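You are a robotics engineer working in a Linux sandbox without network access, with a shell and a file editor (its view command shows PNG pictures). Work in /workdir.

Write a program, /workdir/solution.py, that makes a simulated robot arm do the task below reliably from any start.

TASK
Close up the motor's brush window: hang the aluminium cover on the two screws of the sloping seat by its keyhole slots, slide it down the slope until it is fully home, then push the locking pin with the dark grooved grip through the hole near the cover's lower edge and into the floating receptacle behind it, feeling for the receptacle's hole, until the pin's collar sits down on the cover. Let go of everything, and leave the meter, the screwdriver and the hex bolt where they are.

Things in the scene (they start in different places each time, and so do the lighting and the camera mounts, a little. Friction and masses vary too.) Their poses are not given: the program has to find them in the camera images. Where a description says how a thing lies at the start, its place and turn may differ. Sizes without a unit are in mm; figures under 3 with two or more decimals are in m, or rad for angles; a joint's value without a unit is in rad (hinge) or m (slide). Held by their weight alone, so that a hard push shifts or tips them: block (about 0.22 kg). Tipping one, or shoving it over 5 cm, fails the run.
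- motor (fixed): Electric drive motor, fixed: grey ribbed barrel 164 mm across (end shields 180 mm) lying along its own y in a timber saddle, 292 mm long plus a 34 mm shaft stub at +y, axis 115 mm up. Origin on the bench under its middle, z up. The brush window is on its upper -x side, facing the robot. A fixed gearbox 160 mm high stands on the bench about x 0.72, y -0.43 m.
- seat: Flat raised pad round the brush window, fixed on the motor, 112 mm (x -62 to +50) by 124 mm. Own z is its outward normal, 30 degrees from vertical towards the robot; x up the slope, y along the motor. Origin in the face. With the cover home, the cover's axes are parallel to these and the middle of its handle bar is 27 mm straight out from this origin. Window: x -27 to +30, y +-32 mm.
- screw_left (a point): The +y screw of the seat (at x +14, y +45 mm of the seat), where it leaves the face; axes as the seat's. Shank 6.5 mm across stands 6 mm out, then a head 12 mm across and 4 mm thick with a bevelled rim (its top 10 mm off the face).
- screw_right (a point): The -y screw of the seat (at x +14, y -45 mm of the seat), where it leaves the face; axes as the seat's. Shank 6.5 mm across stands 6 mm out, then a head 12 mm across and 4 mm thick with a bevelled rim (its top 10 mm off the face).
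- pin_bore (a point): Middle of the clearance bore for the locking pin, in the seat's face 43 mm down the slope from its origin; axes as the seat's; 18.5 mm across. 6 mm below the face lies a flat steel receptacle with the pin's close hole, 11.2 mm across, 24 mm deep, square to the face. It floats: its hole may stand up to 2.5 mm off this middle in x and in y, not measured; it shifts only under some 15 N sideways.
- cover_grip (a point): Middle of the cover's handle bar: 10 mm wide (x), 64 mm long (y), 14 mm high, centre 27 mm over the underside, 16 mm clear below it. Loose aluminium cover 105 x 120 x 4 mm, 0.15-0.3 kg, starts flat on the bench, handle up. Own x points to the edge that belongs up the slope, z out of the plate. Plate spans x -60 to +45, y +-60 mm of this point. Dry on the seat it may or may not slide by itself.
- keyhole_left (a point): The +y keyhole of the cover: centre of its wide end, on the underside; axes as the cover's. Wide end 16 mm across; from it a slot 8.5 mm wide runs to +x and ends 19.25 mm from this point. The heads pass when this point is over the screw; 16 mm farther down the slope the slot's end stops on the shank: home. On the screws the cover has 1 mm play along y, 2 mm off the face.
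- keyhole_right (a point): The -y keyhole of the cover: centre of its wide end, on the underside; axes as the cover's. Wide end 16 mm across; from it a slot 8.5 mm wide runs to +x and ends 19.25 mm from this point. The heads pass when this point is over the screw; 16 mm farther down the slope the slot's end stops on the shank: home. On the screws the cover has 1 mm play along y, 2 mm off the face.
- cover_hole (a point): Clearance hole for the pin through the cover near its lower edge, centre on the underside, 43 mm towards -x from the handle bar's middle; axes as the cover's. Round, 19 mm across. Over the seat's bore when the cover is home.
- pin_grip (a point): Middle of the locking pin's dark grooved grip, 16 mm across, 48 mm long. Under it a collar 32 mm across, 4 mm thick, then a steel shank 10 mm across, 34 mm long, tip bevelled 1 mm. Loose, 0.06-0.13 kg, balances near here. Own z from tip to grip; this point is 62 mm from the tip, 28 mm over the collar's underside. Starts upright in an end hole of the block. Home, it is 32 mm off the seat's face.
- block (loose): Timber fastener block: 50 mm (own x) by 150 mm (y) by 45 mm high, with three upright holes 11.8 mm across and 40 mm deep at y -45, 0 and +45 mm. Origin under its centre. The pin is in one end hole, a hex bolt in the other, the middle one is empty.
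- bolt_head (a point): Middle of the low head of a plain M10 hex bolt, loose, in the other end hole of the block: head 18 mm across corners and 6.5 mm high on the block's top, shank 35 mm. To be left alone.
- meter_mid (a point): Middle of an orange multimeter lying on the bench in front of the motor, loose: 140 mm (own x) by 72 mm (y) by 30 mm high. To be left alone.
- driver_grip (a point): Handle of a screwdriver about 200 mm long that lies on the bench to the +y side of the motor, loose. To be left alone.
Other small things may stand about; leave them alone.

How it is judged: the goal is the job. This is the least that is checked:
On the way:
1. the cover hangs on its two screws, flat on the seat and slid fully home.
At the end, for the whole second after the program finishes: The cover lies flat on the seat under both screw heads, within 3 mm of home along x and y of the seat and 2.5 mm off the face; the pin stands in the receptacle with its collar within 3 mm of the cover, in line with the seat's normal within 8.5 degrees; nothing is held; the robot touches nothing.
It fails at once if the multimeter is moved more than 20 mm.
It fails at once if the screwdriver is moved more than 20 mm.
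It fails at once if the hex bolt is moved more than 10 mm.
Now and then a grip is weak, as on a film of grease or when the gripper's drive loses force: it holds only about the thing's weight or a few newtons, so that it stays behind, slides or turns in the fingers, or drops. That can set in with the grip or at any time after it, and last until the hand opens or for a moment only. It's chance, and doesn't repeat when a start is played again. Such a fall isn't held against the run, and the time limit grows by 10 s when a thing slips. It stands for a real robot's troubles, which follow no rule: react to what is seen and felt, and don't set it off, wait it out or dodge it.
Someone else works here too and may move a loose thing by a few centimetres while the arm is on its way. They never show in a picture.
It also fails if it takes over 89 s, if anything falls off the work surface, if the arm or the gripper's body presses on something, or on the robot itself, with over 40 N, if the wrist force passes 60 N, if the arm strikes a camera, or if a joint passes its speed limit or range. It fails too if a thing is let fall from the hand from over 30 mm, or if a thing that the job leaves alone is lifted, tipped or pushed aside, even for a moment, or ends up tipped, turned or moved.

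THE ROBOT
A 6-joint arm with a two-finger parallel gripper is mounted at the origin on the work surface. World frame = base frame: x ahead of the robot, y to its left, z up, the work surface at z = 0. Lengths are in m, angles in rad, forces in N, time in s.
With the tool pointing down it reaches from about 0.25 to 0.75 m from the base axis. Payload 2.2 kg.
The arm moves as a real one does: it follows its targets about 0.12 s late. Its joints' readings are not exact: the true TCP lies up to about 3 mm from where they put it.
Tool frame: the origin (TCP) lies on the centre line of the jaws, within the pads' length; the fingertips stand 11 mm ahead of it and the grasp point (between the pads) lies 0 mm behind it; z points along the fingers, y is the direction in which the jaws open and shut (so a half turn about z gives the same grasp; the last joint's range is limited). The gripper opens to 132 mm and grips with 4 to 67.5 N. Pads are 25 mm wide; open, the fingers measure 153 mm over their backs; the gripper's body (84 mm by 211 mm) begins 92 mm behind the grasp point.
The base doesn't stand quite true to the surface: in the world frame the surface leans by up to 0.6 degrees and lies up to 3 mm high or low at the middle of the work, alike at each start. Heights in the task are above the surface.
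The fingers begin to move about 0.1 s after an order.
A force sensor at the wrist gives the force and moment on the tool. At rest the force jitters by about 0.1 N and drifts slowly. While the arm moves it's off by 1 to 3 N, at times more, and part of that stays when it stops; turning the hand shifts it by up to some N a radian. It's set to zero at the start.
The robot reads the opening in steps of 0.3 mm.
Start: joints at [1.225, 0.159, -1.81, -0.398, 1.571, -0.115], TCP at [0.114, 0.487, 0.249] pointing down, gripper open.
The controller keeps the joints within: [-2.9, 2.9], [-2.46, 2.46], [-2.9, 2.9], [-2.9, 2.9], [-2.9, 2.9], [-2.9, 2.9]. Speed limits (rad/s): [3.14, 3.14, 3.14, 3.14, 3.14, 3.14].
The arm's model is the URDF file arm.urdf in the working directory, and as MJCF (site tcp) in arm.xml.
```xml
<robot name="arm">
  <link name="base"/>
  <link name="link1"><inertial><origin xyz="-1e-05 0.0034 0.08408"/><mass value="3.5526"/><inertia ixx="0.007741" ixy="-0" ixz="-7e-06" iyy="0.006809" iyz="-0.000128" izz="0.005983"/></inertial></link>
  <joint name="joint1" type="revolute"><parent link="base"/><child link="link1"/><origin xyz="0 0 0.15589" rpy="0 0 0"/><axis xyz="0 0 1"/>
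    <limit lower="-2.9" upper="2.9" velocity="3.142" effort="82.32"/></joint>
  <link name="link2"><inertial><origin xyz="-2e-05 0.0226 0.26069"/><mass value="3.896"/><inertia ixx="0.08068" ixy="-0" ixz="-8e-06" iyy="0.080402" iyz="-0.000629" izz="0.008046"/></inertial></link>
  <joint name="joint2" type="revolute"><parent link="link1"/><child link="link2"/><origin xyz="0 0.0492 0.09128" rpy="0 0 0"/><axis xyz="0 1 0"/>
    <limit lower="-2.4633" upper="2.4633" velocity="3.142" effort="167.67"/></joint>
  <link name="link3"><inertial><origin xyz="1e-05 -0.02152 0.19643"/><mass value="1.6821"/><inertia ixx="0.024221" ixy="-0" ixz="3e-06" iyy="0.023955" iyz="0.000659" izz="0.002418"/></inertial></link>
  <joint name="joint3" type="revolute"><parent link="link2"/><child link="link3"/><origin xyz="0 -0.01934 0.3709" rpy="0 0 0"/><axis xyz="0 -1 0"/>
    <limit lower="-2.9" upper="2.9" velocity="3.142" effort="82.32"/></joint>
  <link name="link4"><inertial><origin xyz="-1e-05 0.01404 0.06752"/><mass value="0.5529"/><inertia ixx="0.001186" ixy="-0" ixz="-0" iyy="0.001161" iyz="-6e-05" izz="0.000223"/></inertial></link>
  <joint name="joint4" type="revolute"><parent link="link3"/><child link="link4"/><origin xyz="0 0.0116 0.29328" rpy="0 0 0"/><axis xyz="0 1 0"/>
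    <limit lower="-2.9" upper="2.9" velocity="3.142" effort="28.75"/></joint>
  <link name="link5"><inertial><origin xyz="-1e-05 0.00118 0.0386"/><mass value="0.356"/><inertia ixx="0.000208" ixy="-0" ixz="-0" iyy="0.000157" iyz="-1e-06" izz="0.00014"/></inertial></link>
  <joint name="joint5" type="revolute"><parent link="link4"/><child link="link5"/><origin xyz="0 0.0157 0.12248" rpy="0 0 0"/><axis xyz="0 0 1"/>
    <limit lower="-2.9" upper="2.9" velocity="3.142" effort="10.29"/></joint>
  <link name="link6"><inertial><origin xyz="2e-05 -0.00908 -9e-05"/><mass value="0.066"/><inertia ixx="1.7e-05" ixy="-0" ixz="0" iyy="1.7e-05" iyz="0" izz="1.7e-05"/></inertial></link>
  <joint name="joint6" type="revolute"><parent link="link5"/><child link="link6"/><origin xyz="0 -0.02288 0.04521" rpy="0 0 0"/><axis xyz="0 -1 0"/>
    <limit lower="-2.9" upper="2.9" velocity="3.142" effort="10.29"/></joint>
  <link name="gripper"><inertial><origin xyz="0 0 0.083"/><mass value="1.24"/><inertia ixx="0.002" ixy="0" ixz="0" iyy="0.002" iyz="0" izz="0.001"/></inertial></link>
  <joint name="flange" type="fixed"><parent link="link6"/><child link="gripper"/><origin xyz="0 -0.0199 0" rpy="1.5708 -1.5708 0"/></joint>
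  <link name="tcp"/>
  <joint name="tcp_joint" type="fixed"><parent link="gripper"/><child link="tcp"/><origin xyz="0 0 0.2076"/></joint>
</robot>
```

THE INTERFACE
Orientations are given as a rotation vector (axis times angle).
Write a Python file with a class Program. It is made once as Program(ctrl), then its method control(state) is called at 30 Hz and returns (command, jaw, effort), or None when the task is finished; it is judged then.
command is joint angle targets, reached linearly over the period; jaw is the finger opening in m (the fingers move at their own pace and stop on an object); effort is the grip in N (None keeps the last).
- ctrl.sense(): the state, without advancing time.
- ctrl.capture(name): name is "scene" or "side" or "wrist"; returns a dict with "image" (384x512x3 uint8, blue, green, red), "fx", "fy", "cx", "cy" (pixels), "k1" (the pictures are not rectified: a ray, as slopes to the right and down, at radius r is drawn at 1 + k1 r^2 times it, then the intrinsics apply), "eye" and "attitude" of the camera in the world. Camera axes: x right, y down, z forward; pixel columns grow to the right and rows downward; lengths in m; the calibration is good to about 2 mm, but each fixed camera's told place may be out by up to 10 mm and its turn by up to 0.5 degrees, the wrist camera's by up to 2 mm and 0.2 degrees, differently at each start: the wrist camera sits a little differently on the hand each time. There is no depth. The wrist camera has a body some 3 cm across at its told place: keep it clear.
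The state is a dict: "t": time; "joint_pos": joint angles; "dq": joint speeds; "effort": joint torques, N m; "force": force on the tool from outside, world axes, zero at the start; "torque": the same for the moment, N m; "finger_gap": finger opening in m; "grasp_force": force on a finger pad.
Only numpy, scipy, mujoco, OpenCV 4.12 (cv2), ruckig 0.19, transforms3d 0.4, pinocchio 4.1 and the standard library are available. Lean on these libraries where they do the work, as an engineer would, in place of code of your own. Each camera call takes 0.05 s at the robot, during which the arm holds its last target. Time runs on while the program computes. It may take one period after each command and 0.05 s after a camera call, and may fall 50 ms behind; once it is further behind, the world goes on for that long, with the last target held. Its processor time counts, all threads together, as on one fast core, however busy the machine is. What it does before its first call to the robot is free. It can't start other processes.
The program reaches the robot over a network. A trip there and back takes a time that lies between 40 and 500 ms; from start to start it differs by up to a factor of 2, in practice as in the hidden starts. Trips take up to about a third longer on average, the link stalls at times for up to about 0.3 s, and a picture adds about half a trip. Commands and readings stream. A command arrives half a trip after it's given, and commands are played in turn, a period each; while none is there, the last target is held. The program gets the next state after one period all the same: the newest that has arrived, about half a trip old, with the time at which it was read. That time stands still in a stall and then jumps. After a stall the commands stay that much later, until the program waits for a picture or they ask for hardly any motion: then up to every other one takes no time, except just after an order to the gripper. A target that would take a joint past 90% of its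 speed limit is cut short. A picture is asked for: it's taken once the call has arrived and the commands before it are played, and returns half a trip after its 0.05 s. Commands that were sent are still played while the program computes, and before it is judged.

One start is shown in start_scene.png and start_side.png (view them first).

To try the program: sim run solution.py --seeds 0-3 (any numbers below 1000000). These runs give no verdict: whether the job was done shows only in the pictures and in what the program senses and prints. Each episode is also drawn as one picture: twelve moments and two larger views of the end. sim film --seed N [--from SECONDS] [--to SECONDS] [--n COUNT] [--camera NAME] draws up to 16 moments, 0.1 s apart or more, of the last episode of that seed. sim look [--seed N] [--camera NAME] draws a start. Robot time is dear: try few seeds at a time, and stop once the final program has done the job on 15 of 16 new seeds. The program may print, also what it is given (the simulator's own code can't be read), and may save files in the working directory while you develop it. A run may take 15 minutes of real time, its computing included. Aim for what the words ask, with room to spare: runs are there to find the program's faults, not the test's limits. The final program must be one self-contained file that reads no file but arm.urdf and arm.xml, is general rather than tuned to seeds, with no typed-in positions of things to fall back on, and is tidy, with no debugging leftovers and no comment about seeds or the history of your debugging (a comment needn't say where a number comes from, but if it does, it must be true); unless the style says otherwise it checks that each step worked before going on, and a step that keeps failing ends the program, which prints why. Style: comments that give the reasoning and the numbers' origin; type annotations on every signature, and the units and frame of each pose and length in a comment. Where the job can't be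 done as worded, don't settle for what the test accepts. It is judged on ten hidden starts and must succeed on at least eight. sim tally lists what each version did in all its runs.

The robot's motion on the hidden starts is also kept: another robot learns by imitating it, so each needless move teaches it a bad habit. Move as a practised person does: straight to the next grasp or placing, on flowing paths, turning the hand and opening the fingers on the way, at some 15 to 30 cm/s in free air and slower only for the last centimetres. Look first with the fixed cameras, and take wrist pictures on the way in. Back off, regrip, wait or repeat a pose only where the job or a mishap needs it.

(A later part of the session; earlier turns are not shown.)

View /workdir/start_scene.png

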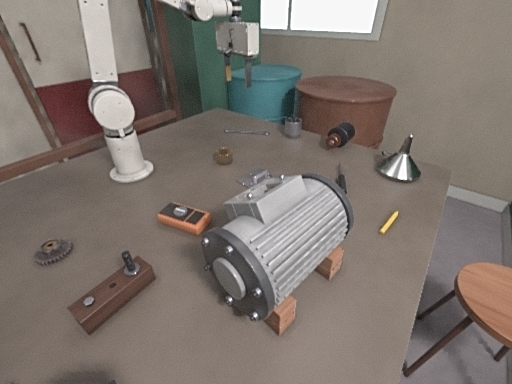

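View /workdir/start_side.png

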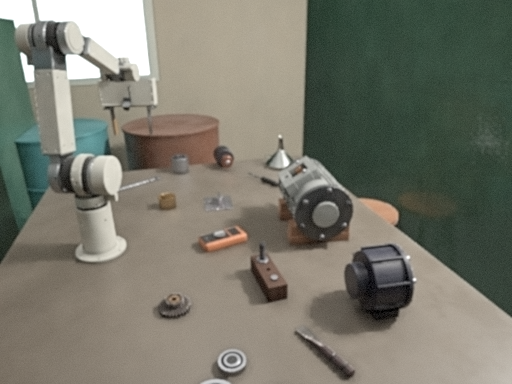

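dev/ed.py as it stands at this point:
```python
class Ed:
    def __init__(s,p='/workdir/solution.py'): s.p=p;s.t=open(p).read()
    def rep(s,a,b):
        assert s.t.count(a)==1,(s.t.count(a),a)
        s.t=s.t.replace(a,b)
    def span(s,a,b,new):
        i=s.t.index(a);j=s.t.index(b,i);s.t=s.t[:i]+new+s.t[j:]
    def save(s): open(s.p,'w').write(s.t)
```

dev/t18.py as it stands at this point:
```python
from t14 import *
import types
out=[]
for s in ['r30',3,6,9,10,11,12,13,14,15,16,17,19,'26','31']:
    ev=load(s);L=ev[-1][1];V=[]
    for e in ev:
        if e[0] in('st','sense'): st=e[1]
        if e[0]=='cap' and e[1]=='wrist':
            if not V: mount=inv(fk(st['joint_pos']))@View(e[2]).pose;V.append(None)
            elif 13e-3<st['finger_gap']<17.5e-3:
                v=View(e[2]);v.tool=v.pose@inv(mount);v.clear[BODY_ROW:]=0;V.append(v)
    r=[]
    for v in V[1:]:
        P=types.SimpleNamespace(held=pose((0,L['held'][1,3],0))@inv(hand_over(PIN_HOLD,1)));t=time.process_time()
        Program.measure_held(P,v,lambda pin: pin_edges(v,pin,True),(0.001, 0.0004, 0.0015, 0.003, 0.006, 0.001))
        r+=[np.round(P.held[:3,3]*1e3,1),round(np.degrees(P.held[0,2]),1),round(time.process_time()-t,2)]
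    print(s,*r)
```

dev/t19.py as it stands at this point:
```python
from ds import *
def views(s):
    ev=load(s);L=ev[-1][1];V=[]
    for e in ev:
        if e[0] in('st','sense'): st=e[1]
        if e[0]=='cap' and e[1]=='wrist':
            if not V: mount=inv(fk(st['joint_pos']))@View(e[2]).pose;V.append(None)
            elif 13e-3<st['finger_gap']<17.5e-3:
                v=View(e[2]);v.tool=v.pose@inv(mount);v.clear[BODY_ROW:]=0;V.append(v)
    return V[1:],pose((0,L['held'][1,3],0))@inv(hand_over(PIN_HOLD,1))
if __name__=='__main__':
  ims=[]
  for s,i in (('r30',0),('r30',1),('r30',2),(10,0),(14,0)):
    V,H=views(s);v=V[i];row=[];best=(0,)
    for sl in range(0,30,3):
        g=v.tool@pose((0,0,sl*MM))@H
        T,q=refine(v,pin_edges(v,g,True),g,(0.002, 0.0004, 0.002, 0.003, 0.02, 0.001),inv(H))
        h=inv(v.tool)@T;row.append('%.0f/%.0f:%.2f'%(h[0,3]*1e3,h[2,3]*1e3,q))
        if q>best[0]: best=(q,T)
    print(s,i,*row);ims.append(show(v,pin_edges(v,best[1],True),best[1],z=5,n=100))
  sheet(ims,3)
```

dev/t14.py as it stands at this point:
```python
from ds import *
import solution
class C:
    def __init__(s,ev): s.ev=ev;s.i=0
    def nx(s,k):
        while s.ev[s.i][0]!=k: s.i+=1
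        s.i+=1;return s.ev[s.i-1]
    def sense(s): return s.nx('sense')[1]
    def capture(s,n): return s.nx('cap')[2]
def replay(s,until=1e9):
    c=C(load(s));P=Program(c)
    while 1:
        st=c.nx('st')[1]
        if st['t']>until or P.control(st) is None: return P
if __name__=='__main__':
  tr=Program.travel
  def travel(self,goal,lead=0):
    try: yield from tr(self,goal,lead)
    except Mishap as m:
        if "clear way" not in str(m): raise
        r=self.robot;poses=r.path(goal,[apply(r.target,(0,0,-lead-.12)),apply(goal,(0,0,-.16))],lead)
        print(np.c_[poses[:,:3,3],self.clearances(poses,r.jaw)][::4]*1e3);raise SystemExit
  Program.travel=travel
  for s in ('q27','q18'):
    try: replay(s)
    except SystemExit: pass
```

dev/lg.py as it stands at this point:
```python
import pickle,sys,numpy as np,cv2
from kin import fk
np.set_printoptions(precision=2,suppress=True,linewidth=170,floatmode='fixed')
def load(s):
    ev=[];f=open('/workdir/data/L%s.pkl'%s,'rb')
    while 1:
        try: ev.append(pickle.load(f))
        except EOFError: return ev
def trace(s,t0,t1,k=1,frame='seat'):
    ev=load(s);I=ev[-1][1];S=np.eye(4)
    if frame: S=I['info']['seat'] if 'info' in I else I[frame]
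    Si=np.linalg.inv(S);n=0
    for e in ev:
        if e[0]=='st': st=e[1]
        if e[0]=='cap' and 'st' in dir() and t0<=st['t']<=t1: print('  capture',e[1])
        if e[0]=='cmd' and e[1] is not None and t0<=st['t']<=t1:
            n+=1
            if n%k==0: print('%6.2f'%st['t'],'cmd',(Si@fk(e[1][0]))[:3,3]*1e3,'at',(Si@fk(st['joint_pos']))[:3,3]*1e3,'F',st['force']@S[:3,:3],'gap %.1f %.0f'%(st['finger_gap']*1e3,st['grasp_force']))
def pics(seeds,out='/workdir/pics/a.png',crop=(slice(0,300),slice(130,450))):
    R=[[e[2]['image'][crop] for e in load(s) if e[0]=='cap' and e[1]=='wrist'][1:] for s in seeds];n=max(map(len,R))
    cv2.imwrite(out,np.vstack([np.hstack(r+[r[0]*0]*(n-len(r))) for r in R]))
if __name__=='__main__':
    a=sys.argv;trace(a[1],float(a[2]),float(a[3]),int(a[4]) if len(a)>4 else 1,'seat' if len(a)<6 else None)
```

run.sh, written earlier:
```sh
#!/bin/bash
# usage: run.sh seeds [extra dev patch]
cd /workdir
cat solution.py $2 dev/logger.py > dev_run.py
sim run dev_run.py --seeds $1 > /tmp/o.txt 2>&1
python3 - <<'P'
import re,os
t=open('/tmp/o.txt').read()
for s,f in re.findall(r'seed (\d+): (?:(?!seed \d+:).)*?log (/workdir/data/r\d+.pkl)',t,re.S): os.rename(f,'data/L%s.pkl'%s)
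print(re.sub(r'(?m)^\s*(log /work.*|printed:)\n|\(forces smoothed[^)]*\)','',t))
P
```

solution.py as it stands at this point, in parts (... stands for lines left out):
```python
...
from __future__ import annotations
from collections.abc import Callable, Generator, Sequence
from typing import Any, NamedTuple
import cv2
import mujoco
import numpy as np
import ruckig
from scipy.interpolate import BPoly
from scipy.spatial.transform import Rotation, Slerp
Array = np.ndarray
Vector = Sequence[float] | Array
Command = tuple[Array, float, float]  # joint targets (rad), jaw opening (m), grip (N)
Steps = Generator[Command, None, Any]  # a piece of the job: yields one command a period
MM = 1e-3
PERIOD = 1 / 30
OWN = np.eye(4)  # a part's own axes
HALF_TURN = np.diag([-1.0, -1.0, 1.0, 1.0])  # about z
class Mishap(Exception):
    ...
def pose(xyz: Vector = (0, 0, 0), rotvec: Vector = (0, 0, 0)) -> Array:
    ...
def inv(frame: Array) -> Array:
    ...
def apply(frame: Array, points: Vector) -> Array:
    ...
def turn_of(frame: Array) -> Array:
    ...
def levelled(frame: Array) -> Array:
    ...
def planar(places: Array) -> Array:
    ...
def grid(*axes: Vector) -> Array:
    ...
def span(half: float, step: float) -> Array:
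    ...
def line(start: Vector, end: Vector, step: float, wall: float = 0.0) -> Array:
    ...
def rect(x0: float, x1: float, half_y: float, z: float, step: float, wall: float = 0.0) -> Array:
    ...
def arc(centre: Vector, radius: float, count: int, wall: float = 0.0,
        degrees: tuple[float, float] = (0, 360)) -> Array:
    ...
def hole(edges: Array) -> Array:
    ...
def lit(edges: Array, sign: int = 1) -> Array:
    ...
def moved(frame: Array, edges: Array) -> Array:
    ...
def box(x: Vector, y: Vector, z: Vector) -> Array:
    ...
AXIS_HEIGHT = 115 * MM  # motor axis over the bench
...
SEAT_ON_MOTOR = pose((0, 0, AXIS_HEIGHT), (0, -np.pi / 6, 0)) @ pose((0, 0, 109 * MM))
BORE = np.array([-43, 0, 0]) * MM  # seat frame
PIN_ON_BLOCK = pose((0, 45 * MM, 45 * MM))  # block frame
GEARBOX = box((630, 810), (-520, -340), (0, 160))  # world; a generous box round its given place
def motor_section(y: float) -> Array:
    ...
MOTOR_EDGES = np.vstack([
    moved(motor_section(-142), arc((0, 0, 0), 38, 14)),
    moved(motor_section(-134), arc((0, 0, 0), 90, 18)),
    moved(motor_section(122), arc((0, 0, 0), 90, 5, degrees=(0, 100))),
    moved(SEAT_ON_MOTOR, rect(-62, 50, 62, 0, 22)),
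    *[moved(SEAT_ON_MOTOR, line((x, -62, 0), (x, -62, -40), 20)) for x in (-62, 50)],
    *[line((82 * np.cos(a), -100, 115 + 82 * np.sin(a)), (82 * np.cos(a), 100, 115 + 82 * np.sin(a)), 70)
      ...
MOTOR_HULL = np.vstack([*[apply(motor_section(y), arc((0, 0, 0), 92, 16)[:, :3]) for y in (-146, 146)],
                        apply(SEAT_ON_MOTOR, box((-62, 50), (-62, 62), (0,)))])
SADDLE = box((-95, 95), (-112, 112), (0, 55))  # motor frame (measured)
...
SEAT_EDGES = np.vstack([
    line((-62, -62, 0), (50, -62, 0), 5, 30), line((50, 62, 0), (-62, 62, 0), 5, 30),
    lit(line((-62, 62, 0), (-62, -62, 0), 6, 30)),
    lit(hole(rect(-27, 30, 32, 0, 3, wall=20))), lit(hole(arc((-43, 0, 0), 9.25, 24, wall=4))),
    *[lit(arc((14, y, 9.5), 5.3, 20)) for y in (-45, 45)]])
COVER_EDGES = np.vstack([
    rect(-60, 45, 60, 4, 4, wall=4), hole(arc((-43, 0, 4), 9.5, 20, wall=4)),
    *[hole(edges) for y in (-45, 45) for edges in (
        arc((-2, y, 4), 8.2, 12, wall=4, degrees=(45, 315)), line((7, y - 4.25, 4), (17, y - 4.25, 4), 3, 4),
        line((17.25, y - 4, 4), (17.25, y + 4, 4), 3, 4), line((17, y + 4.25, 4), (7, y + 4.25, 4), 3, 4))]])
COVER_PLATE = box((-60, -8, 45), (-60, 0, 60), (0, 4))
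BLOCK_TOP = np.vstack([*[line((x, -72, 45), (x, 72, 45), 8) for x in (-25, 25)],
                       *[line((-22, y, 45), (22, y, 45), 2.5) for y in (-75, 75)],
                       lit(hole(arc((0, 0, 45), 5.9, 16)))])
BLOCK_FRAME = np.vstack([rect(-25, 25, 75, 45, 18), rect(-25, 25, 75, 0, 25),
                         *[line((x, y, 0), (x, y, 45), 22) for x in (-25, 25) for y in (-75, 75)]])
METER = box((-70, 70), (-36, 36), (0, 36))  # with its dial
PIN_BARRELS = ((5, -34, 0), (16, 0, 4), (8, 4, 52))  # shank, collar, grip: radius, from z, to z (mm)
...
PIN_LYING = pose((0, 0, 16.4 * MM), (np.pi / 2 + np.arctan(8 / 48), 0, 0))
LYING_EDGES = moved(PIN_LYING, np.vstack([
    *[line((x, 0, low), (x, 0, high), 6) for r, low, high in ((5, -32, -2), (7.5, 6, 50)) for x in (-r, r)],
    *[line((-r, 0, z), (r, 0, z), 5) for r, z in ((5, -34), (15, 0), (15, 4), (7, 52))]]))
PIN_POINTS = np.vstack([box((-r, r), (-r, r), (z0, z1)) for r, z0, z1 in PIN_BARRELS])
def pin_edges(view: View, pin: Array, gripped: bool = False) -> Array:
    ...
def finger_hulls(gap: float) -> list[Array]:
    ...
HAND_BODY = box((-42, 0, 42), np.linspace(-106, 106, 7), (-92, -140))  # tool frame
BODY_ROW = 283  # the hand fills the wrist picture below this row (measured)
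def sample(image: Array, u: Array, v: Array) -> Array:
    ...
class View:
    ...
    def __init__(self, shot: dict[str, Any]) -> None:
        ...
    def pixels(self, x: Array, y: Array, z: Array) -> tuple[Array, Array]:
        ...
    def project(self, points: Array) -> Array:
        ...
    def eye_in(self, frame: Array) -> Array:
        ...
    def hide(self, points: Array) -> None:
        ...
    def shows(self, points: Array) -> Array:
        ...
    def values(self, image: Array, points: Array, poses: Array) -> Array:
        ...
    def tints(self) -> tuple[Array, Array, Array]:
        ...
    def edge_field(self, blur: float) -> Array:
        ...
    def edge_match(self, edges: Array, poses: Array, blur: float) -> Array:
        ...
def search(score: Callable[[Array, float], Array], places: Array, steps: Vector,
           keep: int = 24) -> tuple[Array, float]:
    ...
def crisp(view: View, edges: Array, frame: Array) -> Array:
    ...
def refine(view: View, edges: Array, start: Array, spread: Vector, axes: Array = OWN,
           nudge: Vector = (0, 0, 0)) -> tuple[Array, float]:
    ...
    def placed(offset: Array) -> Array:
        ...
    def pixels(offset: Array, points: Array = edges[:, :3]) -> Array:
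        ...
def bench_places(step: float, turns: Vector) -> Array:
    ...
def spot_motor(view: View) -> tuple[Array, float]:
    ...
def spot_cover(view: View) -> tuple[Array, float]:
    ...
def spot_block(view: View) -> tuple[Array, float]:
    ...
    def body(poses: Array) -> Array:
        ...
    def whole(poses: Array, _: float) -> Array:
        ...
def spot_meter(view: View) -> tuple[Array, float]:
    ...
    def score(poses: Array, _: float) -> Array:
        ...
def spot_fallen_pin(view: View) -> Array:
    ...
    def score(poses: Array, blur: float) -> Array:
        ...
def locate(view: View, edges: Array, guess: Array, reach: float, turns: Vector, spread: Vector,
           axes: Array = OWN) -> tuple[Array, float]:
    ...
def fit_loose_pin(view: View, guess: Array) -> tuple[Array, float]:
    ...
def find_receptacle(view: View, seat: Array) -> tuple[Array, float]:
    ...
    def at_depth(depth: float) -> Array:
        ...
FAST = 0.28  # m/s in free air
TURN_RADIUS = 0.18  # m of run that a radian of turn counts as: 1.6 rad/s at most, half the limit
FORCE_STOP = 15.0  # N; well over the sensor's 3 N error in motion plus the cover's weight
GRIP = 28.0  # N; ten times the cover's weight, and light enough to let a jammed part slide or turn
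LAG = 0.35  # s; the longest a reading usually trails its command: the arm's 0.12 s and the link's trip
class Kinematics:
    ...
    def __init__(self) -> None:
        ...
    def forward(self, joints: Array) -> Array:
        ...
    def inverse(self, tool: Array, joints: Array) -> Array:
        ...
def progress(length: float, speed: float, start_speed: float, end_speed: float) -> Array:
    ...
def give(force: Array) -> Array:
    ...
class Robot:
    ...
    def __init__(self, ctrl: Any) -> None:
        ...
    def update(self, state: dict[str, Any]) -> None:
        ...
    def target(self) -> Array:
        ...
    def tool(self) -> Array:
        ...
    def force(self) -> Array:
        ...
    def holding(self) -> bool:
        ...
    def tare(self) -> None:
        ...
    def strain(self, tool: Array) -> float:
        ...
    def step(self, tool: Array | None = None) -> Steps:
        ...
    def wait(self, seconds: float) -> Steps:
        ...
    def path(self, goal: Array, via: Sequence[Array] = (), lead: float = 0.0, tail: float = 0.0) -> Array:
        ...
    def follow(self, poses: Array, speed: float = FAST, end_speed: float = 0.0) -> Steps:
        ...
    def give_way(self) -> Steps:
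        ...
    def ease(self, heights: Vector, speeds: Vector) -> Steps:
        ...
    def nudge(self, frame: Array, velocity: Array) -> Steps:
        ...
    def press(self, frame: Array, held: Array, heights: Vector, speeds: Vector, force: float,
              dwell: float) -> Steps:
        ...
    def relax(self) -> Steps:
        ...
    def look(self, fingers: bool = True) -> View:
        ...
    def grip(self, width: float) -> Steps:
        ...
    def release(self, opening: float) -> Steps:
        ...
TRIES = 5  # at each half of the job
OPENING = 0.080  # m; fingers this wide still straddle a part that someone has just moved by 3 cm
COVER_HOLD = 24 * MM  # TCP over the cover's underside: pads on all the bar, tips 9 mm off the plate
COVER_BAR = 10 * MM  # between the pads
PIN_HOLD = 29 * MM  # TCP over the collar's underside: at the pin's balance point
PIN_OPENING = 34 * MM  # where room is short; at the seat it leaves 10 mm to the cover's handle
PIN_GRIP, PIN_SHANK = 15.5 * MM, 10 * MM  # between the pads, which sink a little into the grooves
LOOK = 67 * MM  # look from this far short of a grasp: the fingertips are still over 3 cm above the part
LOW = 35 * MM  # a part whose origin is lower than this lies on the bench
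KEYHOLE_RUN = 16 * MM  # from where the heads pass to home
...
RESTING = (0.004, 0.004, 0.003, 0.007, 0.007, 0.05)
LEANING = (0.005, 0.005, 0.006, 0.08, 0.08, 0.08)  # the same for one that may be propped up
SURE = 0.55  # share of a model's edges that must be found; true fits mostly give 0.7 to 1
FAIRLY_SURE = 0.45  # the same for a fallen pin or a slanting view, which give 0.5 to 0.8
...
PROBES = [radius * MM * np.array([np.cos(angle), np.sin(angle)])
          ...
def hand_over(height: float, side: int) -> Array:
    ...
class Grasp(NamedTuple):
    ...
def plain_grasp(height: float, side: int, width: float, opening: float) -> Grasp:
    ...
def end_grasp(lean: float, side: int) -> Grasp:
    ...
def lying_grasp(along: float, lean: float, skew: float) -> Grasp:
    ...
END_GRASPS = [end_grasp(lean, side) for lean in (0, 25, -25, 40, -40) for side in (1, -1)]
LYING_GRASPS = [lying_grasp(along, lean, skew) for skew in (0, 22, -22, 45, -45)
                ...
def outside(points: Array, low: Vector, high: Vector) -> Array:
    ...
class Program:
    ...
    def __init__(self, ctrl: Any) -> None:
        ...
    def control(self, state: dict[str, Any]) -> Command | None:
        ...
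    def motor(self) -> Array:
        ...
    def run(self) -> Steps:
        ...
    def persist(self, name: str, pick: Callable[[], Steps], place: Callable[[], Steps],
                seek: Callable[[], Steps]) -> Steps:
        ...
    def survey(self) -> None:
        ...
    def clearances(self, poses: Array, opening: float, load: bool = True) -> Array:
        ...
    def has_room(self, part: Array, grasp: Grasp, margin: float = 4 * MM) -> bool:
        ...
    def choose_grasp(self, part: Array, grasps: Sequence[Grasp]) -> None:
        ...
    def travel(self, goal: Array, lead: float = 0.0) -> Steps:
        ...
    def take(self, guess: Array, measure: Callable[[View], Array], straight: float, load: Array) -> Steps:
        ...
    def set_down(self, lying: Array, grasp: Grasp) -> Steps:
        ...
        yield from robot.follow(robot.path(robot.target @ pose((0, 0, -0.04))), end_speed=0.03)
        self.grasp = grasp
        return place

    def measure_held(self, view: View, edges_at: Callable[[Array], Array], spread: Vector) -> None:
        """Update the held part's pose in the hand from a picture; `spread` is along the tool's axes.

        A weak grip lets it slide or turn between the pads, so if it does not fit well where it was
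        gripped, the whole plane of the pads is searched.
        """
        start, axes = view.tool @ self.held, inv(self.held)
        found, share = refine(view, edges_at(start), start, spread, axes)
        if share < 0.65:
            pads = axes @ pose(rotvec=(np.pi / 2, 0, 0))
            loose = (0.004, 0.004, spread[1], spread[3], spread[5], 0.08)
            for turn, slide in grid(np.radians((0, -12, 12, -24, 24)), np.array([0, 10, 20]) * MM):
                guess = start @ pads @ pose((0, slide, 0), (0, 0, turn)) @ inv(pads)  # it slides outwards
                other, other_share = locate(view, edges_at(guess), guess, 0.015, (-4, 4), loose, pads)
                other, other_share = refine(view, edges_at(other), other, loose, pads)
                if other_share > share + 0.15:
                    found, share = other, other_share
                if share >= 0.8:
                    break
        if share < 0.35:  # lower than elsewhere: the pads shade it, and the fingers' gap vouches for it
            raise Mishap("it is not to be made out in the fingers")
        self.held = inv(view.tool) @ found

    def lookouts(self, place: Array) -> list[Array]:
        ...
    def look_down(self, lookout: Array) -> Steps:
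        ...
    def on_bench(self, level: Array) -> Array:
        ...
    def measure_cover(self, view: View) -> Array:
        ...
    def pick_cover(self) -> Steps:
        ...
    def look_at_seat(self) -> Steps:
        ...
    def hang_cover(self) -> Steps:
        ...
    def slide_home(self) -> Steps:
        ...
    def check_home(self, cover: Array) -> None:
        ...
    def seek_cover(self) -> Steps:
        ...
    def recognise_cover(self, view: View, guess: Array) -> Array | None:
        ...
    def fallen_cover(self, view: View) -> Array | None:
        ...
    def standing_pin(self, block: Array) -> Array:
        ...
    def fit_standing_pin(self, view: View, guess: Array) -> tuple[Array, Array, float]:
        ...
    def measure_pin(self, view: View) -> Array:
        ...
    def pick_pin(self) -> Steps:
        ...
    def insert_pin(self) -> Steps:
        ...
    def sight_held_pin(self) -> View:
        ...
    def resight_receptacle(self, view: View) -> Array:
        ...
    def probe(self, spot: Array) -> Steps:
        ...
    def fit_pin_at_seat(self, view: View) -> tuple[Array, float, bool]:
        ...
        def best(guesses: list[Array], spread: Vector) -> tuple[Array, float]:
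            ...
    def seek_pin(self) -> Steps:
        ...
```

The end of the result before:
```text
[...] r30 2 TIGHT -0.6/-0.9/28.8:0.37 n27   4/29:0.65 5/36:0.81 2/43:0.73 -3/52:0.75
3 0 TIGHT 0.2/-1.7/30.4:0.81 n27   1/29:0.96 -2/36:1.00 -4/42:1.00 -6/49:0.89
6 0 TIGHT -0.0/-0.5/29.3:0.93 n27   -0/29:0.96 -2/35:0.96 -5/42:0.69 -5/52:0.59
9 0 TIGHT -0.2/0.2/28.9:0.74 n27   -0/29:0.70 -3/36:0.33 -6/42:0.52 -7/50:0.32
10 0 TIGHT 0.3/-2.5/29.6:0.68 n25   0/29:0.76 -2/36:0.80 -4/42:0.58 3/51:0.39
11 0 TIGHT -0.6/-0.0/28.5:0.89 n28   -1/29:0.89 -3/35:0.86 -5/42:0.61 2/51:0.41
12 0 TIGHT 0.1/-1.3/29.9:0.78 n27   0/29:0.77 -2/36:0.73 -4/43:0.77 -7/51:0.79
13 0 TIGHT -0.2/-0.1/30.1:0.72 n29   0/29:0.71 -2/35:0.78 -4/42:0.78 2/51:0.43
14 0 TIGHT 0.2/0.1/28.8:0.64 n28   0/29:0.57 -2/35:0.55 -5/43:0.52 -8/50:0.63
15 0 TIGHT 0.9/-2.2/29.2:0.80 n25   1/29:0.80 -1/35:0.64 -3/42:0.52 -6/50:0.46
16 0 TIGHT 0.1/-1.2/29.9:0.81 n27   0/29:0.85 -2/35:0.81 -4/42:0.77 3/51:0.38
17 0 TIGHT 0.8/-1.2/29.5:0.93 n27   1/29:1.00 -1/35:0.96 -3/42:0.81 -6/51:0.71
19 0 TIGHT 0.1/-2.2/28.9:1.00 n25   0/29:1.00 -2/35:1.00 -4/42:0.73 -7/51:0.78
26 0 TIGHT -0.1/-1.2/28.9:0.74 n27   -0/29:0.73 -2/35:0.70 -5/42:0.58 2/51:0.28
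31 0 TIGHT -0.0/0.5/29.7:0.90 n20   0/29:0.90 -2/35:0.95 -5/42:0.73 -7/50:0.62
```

```bash
cd /workdir/dev && cat > e10.py <<'E'
from ed import Ed
e=Ed()
e.span("        A weak grip lets it slide or turn between the pads","        if share < 0.35:",'''        A weak grip lets it slide or turn between the pads. One picture shows distance poorly, so the
        likelier cases come first, and a later one has to fit clearly better.
        """
        start, axes = view.tool @ self.held, inv(self.held)
        pads = axes @ pose(rotvec=(np.pi / 2, 0, 0))  # z across the jaws

        def slid(by: float) -> tuple[Array, float]:
            guess = start @ axes @ pose((0, 0, by)) @ self.held
            return refine(view, edges_at(guess), guess, np.maximum(spread, (0, 0.001, 0, 0.02, 0.01, 0)), axes)

        def turned(by: float) -> tuple[Array, float]:
            loose = (0.004, 0.004, spread[1], spread[3], spread[5], 0.08)
            guess = start @ pads @ pose(rotvec=(0, 0, by)) @ inv(pads)
            guess, _ = locate(view, edges_at(guess), guess, 0.025, (-4, 4), loose, pads)
            return refine(view, edges_at(guess), guess, loose, pads)

        found, share = refine(view, edges_at(start), start, spread, axes)
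        for case, amounts in ((slid, np.arange(-9, 31, 3) * MM), (turned, np.radians(span(24, 12)))):
            if share < 0.6:
                other, other_share = max(map(case, amounts), key=lambda fit: fit[1])
                if other_share > share + 0.15:
                    found, share = other, other_share
''')
e.save()
E
python3 e10.py; OPENBLAS_NUM_THREADS=1 python3 t18.py; cat > t21.py <<'E'
from t19 import *
import types
for s in ('q25','s18'):
  ev=load(s);V,H=views(s);g=LYING_GRASPS[0]
  for v in V:
    P=types.SimpleNamespace(held=pose((0,H[1,3],0))@inv(g.squared));t=time.process_time();h0=P.held
    Program.measure_held(P,v,lambda pin: pin_edges(v,pin,True),(0.001, 0.0004, 0.0015, 0.003, 0.006, 0.001))
    print(s,h0[:3,3]*1e3,np.degrees(h0[0,2]),P.held[:3,3]*1e3,np.degrees(P.held[0,2]),time.process_time()-t)
E
OPENBLAS_NUM_THREADS=1 python3 t21.py
```

```text
r30 [-0.40 -0.70 28.50] 0.0 0.01 [-2.30  0.00 54.00] 0.0 0.18 [ 0.10 -1.60 47.60] 0.2 0.18
3 [ 0.20 -1.70 30.40] 0.1 0.01
6 [-0.00 -0.50 29.30] 0.0 0.01
9 [-0.20  0.20 28.90] 0.0 0.01
10 [ 0.30 -2.50 29.60] 0.0 0.01
11 [-0.60 -0.00 28.50] 0.0 0.01
12 [ 0.10 -1.30 29.90] 0.1 0.01
13 [-0.20 -0.10 30.10] 0.1 0.01
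14 [ 0.20  0.10 28.80] 0.0 0.01
15 [ 0.90 -2.20 29.20] -0.1 0.01
16 [ 0.10 -1.20 29.90] 0.1 0.01
17 [ 0.80 -1.20 29.50] 0.0 0.01
19 [ 0.10 -2.20 28.90] -0.1 0.01
26 [-0.10 -1.20 28.90] 0.0 0.01
31 [-0.00  0.50 29.70] 0.1 0.01
q25 [23.27 -1.96 27.64] -46.62349354867621 [23.16 -1.56 27.00] -46.65620800064519 0.022330995999999992
q25 [23.27 -1.96 27.64] -46.62349354867621 [22.04 -1.97 27.54] -46.526786126973114 0.022065036999999954
s18 [23.27 -0.35 27.64] -46.62349354867621 [23.66 -0.30 27.63] -46.660369944460705 0.02219206600000012
```

```bash
cd /workdir; r(){ echo "[\"$1\",$2]" > dev/fault.json; dev/run.sh $3 dev/spyf.py; }; r pin 4.6 30; r pin 1.25 32; r bias -2.5,2.0 33; r cover 3.0 34
```

```text
seed 30: ran (25.86 s, 0.25 s of it while the program computed)
  peaks : {'wrist_N': 22.73, 'joint_speed': 0.39}
    Done: the cover is home and the pin is seated.
    @3.6 cover 426.6 333.2 -0.8 [0.97] | @4.6 cover 426.3 333.5 -0.1 [0.93] | held -0.3 -1.0 23.4 t-0.1 [0.94] | rec -0.8 0.5 m0.89 | @7.3 seat z209.5 [0.75] | @10.2 press h3.2 xy 16.7 0.1 F -0.6 0.1 4.3 | @11.8 slid -1.2 2.0 4.4 F 6.0 0.3 -2.4 | held -0.5 -1.1 25.5 t-0.1 [0.90] | home -1.2 2.4 2.5 | @14.1 pin 454.1 -202.7 45.0 [0.89 0.86 0.96] | @15.2 pin 454.4 -202.6 45.5 [0.81 0.73 0.94] | held -0.4 -0.8 28.3 t0.0 [0.78] | @21.4 press h26.3 xy 1.3 -0.0 F -8.5 -0.3 21.8 | held 0.1 -0.8 47.3 t0.3 [0.52 0.44 0.59 0.63 0.70 0.63 0.44 0.48 0.48 0.81 0.89 0.89 0.86 0.83 0.67] | @23.2 press h7.2 xy 1.4 -0.2 F -5.1 0.0 21.4 | final True -3.2 0.6 4.0 lean -0.5 -6.0 [0.62 0.79] []
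seed 30 drawn, picture: /workdir/pics/film_62_30.png
1 run

seed 32: ran (21.62 s, 0.37 s of it while the program computed)
  peaks : {'wrist_N': 10.09, 'joint_speed': 0.4}
    18.8 s, pin: it slipped out of the fingers
    Stopped: it has fallen where the hand cannot get at it.
    @3.6 cover 488.2 335.1 1.5 [0.97] | @4.7 cover 487.9 335.2 1.8 [0.94] | held -0.5 -1.4 23.1 t-0.0 [0.80] | rec 0.2 -2.0 m0.72 | @7.4 seat z211.4 [0.75] | @10.5 press h0.4 xy 16.7 0.3 F -0.6 -0.0 4.6 | @12.1 slid -0.5 -0.5 1.8 F 6.0 0.6 -1.5 | held -0.4 -1.6 23.4 t-0.1 [0.91] | home -0.4 -0.6 1.9 | @14.7 pin 516.5 -366.5 46.6 [0.80 0.67 0.95] | @15.9 pin 516.6 -366.2 46.9 [0.84 0.62 0.96] [0.64]
seed 32 drawn, picture: /workdir/pics/film_63_32.png
1 run

seed 33: ran (40.52 s, 0.21 s of it while the program computed)
  peaks : {'wrist_N': 19.91, 'joint_speed': 0.35}; upsets: ['cover was moved 18 mm at 3.4 s']
    Done: the cover is home and the pin is seated.
    @4.1 cover 448.7 -246.2 1.1 [0.98] | @5.2 cover 449.0 -246.1 1.4 [0.94] | held 0.2 -0.9 23.9 t-0.0 [0.93] | rec 0.8 -1.2 m0.83 | @7.9 seat z208.5 [0.70] | @10.9 press h0.5 xy 16.7 -0.1 F -0.9 0.5 5.5 | @12.4 slid -0.2 0.5 2.1 F 6.6 -0.2 -1.2 | held 0.1 -0.7 23.6 t-0.1 [0.97] | home -0.1 0.4 2.6 | @15.1 pin 406.0 280.1 44.7 [0.85 0.78 0.95] | @16.2 pin 406.2 280.5 46.1 [0.78 0.68 0.86] | held 0.1 -1.1 28.1 t0.1 [0.74] | @22.5 press h27.9 xy 2.3 -0.6 F -2.4 -0.4 13.5 | held -0.1 -1.1 28.3 t0.2 [0.70] | @24.8 press h27.9 xy 0.8 0.1 F -3.4 -0.4 17.0 | @27.1 press h27.7 xy 0.4 -0.1 F -2.9 0.1 16.9 | @29.3 press h27.8 xy 0.7 0.1 F -4.1 -0.1 17.4 | @31.4 press h27.9 xy 1.6 -0.1 F -3.1 0.6 15.1 | @33.6 press h27.8 xy 2.4 0.3 F -3.6 -0.0 15.1 | @37.9 press h4.2 xy 2.2 -0.7 F -3.5 0.5 16.5 | final True 0.3 -2.9 4.3 lean -0.2 -4.8 [0.52 0.68] []
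seed 33 drawn, picture: /workdir/pics/film_64_33.png
1 run

seed 34: stopped at 16.77 s: the force at the wrist passed 60 N (16.77 s, 0.08 s of it while the program computed)
  peaks : {'wrist_N': 60.49, 'joint_speed': 0.35}
    8.9 s, cover: it landed on the screw heads, 20 mm off the face
    9.2 s, cover: it slipped out of the fingers
    13.1 s, cover: it slipped out of the fingers
seed 34 drawn, picture: /workdir/pics/film_65_34.png
1 run
```

View /workdir/pics/film_65_34.png

View /workdir/pics/film_63_32.png

```bash
cd /workdir/dev; cp ../data/L34.pkl ../data/Lr34.pkl; cp ../data/L32.pkl ../data/Lr32.pkl; cat > t22.py <<'E'
from t14 import *
import lg
for n in ('recognise_cover','measure_cover','fallen_cover'):
    def w(f,n=n):
        def g(s,*a):
            r=f(s,*a)
            if r is not None: e=inv(s.seat)@r;print('%.1f'%s.robot.state['t'],n,e[:3,3]*1e3,np.degrees(turn_of(e)))
            return r
        return g
    setattr(Program,n,w(getattr(Program,n)))
c=C(load('r34'));P=Program(c)
try:
    while 1:
        st=c.nx('st')[1];P.control(st)
        if st['t']>8.3 and round(st['t']*30)%5==0: print('   %.2f'%st['t'],(inv(P.seat)@P.robot.target)[:3,3]*1e3,(inv(P.seat)@P.robot.tool)[:3,3]*1e3,st['force']@P.seat[:3,:3],'%.1f'%(st['finger_gap']*1e3))
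except IndexError: pass
C_=[e[2]['image'][:300,100:450] for e in load('r34') if e[0]=='cap' and e[1]=='wrist'][3:]
sheet(C_,4)
E
OPENBLAS_NUM_THREADS=1 python3 t22.py
```

View /workdir/pics/a.png

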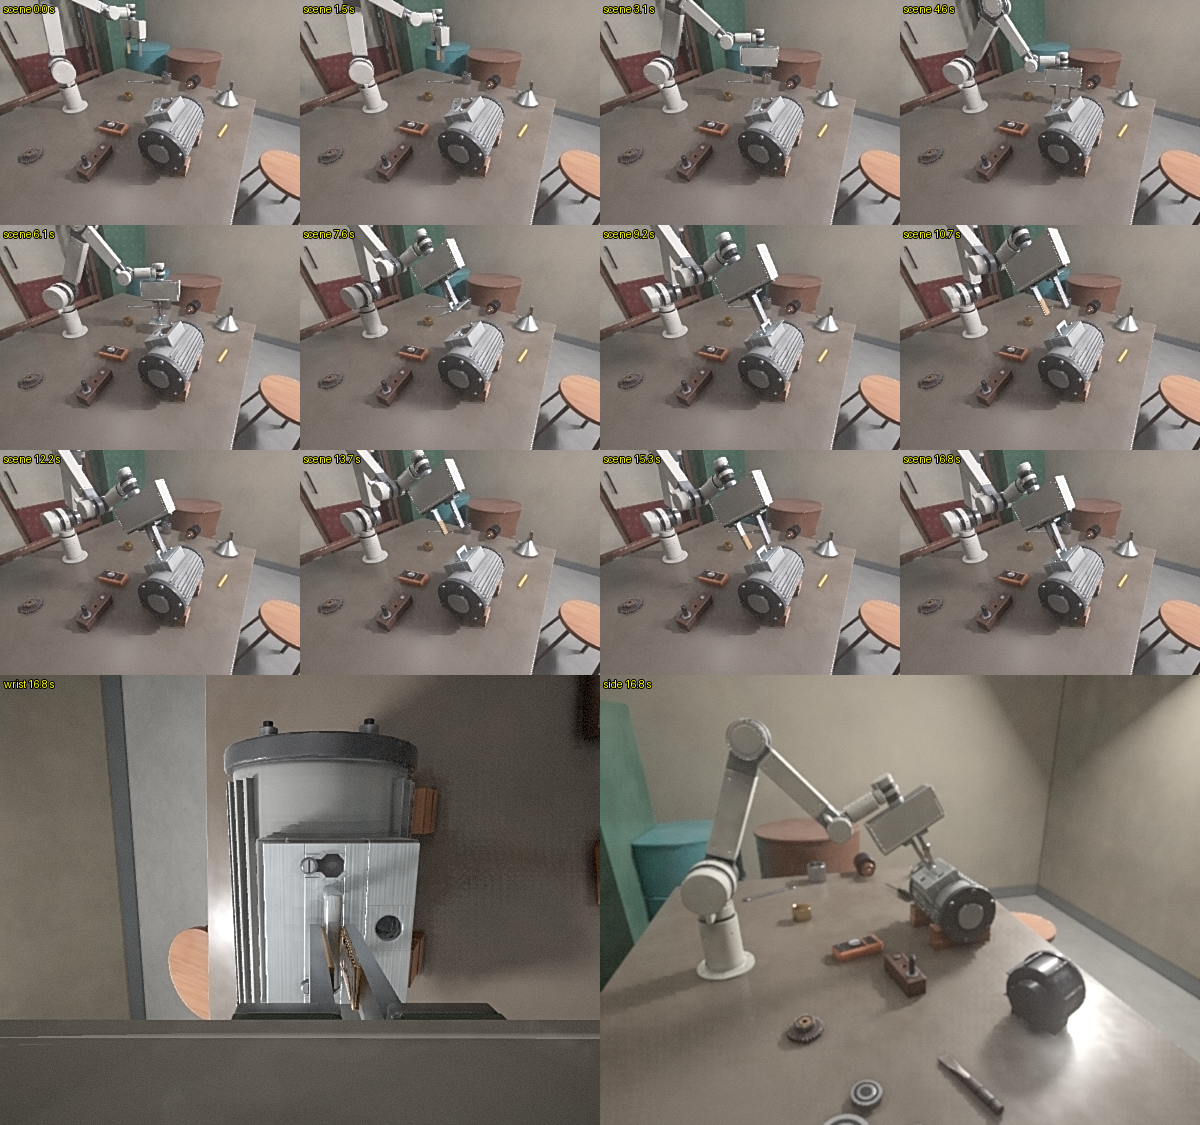

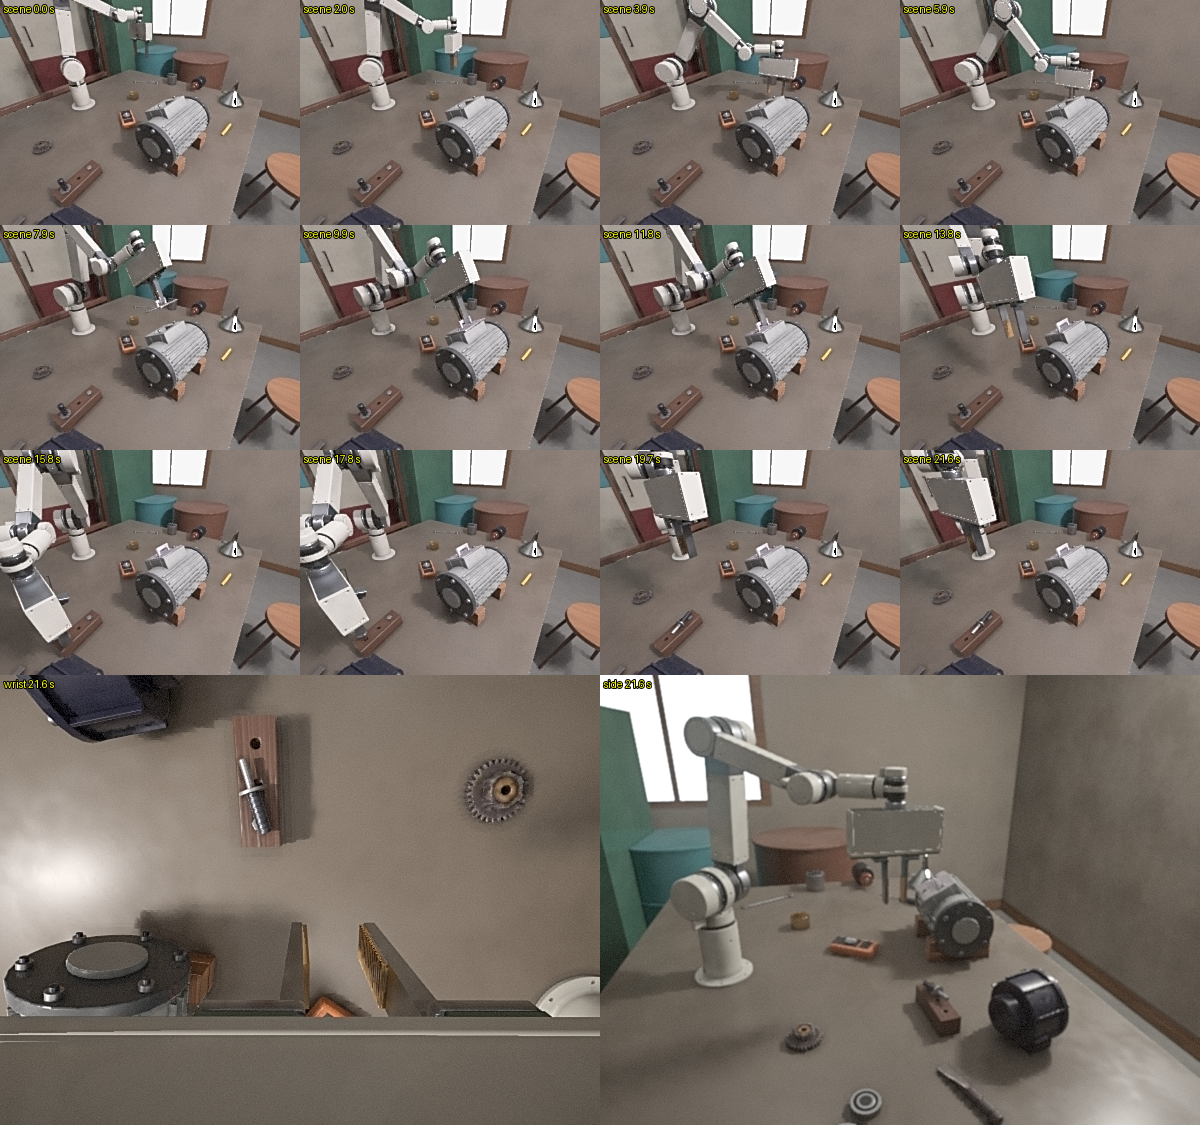

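```text
3.5 measure_cover [-237.12  312.90 -102.95] [ 4.33 29.79 17.19]
4.6 measure_cover [-237.13  313.25 -102.70] [ 4.30 29.76 17.34]
   8.32 [13.30  0.55 53.21] [-3.12 25.38 80.87] [ 0.43  0.77 -1.85] 9.8
   8.35 [13.67  0.04 50.89] [ 1.17 19.52 77.57] [ 0.70  0.23 -1.46] 9.8
   8.65 [14.01 -0.42 42.50] [13.48 -1.24 48.09] [-1.40  0.11  0.76] 18.6
   8.68 [14.01 -0.42 41.81] [13.66 -1.27 46.96] [-0.57  0.63 -0.20] 19.3
   8.82 [14.01 -0.42 39.33] [14.25 -1.40 44.43] [ 0.66  0.38 -0.73] 19.9
8.9 s, cover: it landed on the screw heads, 20 mm off the face
   9.18 [14.01 -0.42 39.58] [18.61 -1.99 43.92] [-10.82   0.61  30.15] 0.5
9.2 s, cover: it slipped out of the fingers
   9.32 [14.01 -0.42 39.58] [18.61 -1.99 43.92] [-10.71   0.66  30.13] 0.5
   9.35 [14.01 -0.42 39.58] [18.60 -1.99 43.92] [-10.65   0.56  30.18] 0.5
9.4 recognise_cover [ 8.60 -0.21  0.75] [-0.94 -0.45  1.68]
   9.68 [14.01 -0.42 39.76] [19.16 -2.01 43.49] [2.66 0.72 0.99] 63.7
   9.84 [14.01 -0.43 47.34] [17.31 -1.96 41.29] [ 1.24  0.44 -0.55] 79.5
   10.01 [13.82 -0.39 69.04] [14.15 -1.67 40.14] [ 1.15  0.86 -1.31] 80.0
   10.18 [10.18  0.68 89.69] [12.85 -0.41 55.81] [ 0.52  1.31 -0.93] 80.0
   10.34 [ 7.86  1.28 91.92] [12.43 -0.72 79.95] [1.02 0.09 0.44] 80.0
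10.4 measure_cover [-0.40 -0.37  1.17] [-1.09 -0.31 -0.29]
   10.67 [ 7.80  1.27 91.56] [ 7.55  0.54 91.67] [ 1.17  0.32 -0.30] 80.0
   10.83 [ 5.44  1.15 84.20] [ 7.55  1.04 91.67] [ 1.12  0.44 -0.43] 80.0
   11.00 [ 0.31  0.84 65.31] [ 7.99  1.25 91.15] [1.47 0.41 1.27] 80.0
   11.17 [-2.60  0.46 44.42] [ 3.41  1.03 75.87] [ 1.31  0.29 -0.31] 80.0
   11.33 [-2.53  0.15 28.11] [-1.37  0.70 54.96] [ 1.51 -0.04 -0.30] 80.0
   11.50 [-2.51  0.10 25.16] [-6.25  0.62 33.64] [-1.06  1.09 -1.52] 80.0
11.5 measure_cover [-0.12 -0.26  0.61] [-1.17 -0.27 -0.15]
   11.82 [-2.51  0.10 25.16] [-3.24  0.20 25.23] [ 0.99  0.12 -0.94] 80.0
   11.99 [-2.51  0.10 25.16] [-2.66  0.16 25.47] [ 0.85  0.10 -0.56] 68.6
   12.16 [-2.51  0.10 25.16] [-2.40  0.14 25.58] [ 1.01  0.46 -0.53] 23.7
   12.32 [-2.51  0.10 25.35] [-1.99  0.10 25.50] [1.55 0.35 2.94] 9.8
   12.49 [-2.56  0.25 33.30] [-2.00  0.09 25.48] [2.19 0.21 1.12] 9.8
   12.66 [-7.46  9.28 59.58] [-2.17  0.14 26.16] [ 1.34  0.01 -3.29] 9.8
   12.82 [-24.30  39.76  86.46] [-2.22  2.42 44.92] [ 3.37 -1.93 -1.35] 7.0
   12.99 [-37.05  60.15 101.43] [-12.92  24.10  74.24] [ 0.48 -0.39 -0.03] 0.5
13.1 s, cover: it slipped out of the fingers
   13.16 [-38.67  62.50 103.20] [-28.45  52.10  96.07] [0.21 1.53 0.66] 0.5
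   13.32 [-38.67  62.50 103.20] [-36.09  62.08 103.13] [0.84 0.50 0.29] 0.8
13.4 recognise_cover [-0.41  0.04  0.20] [-0.91  0.39 -0.02]
   13.65 [-37.87  61.25 103.25] [-38.34  62.32 102.92] [ 1.32  0.12 -0.53] 75.9
   13.68 [-37.11  60.07 103.28] [-38.38  62.31 102.97] [ 1.23  0.23 -0.56] 77.9
   13.82 [-29.97  48.92 103.37] [-38.55  62.32 103.05] [ 1.16 -0.05 -0.39] 80.0
   14.18 [-1.03  3.54 95.36] [-17.87  33.27 105.55] [ 0.68 -0.00  0.07] 80.0
   14.32 [ 0.21  1.49 91.37] [ -6.20  14.48 102.57] [ 0.94 -0.13  0.14] 80.0
   14.35 [ 0.21  1.48 91.21] [ -3.89  10.68 101.23] [ 1.26 -0.36 -0.22] 80.0
14.4 measure_cover [-0.55 -0.19  0.82] [-0.92  0.50 -0.02]
   14.68 [ 0.17  1.46 90.58] [-1.52  1.50 90.24] [ 0.88  0.55 -0.56] 80.0
   14.84 [-0.51  1.24 80.36] [-0.25  1.42 91.02] [ 1.05  0.19 -0.17] 80.0
   15.01 [-1.64  0.81 60.13] [ 0.68  1.04 86.89] [ 1.54  0.36 -0.35] 80.0
   15.18 [-2.20  0.43 39.39] [-0.31 -0.02 69.63] [ 0.99  0.49 -0.03] 80.0
   15.34 [-2.31  0.22 26.26] [-2.80 -1.21 47.78] [ 0.10  0.03 -1.33] 80.0
15.5 measure_cover [-0.31 -0.00  0.19] [-0.96  0.51  0.16]
   15.51 [-2.32  0.20 24.83] [-3.47 -2.64 29.74] [ 1.09  0.37 -1.69] 80.0
   15.83 [-2.32  0.20 24.83] [-2.41 -0.70 24.67] [ 1.20  0.40 -0.33] 80.0
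   16.00 [-2.32  0.20 24.83] [-2.41  0.06 24.66] [ 0.91  0.15 -0.29] 60.4
   16.17 [-2.32  0.20 24.83] [-2.41  0.26 24.66] [ 0.87  0.09 -0.31] 14.4
   16.33 [-2.32  0.21 25.47] [-1.99  0.24 24.86] [ 0.92  0.04 -2.33] 9.8
   16.50 [-2.22  0.39 36.98] [-1.99  0.24 24.86] [ 1.09  0.02 -2.39] 9.8
   16.67 [-5.02  7.13 50.86] [-2.09  0.40 27.29] [ 35.19  -2.20 -57.87] 9.8
```

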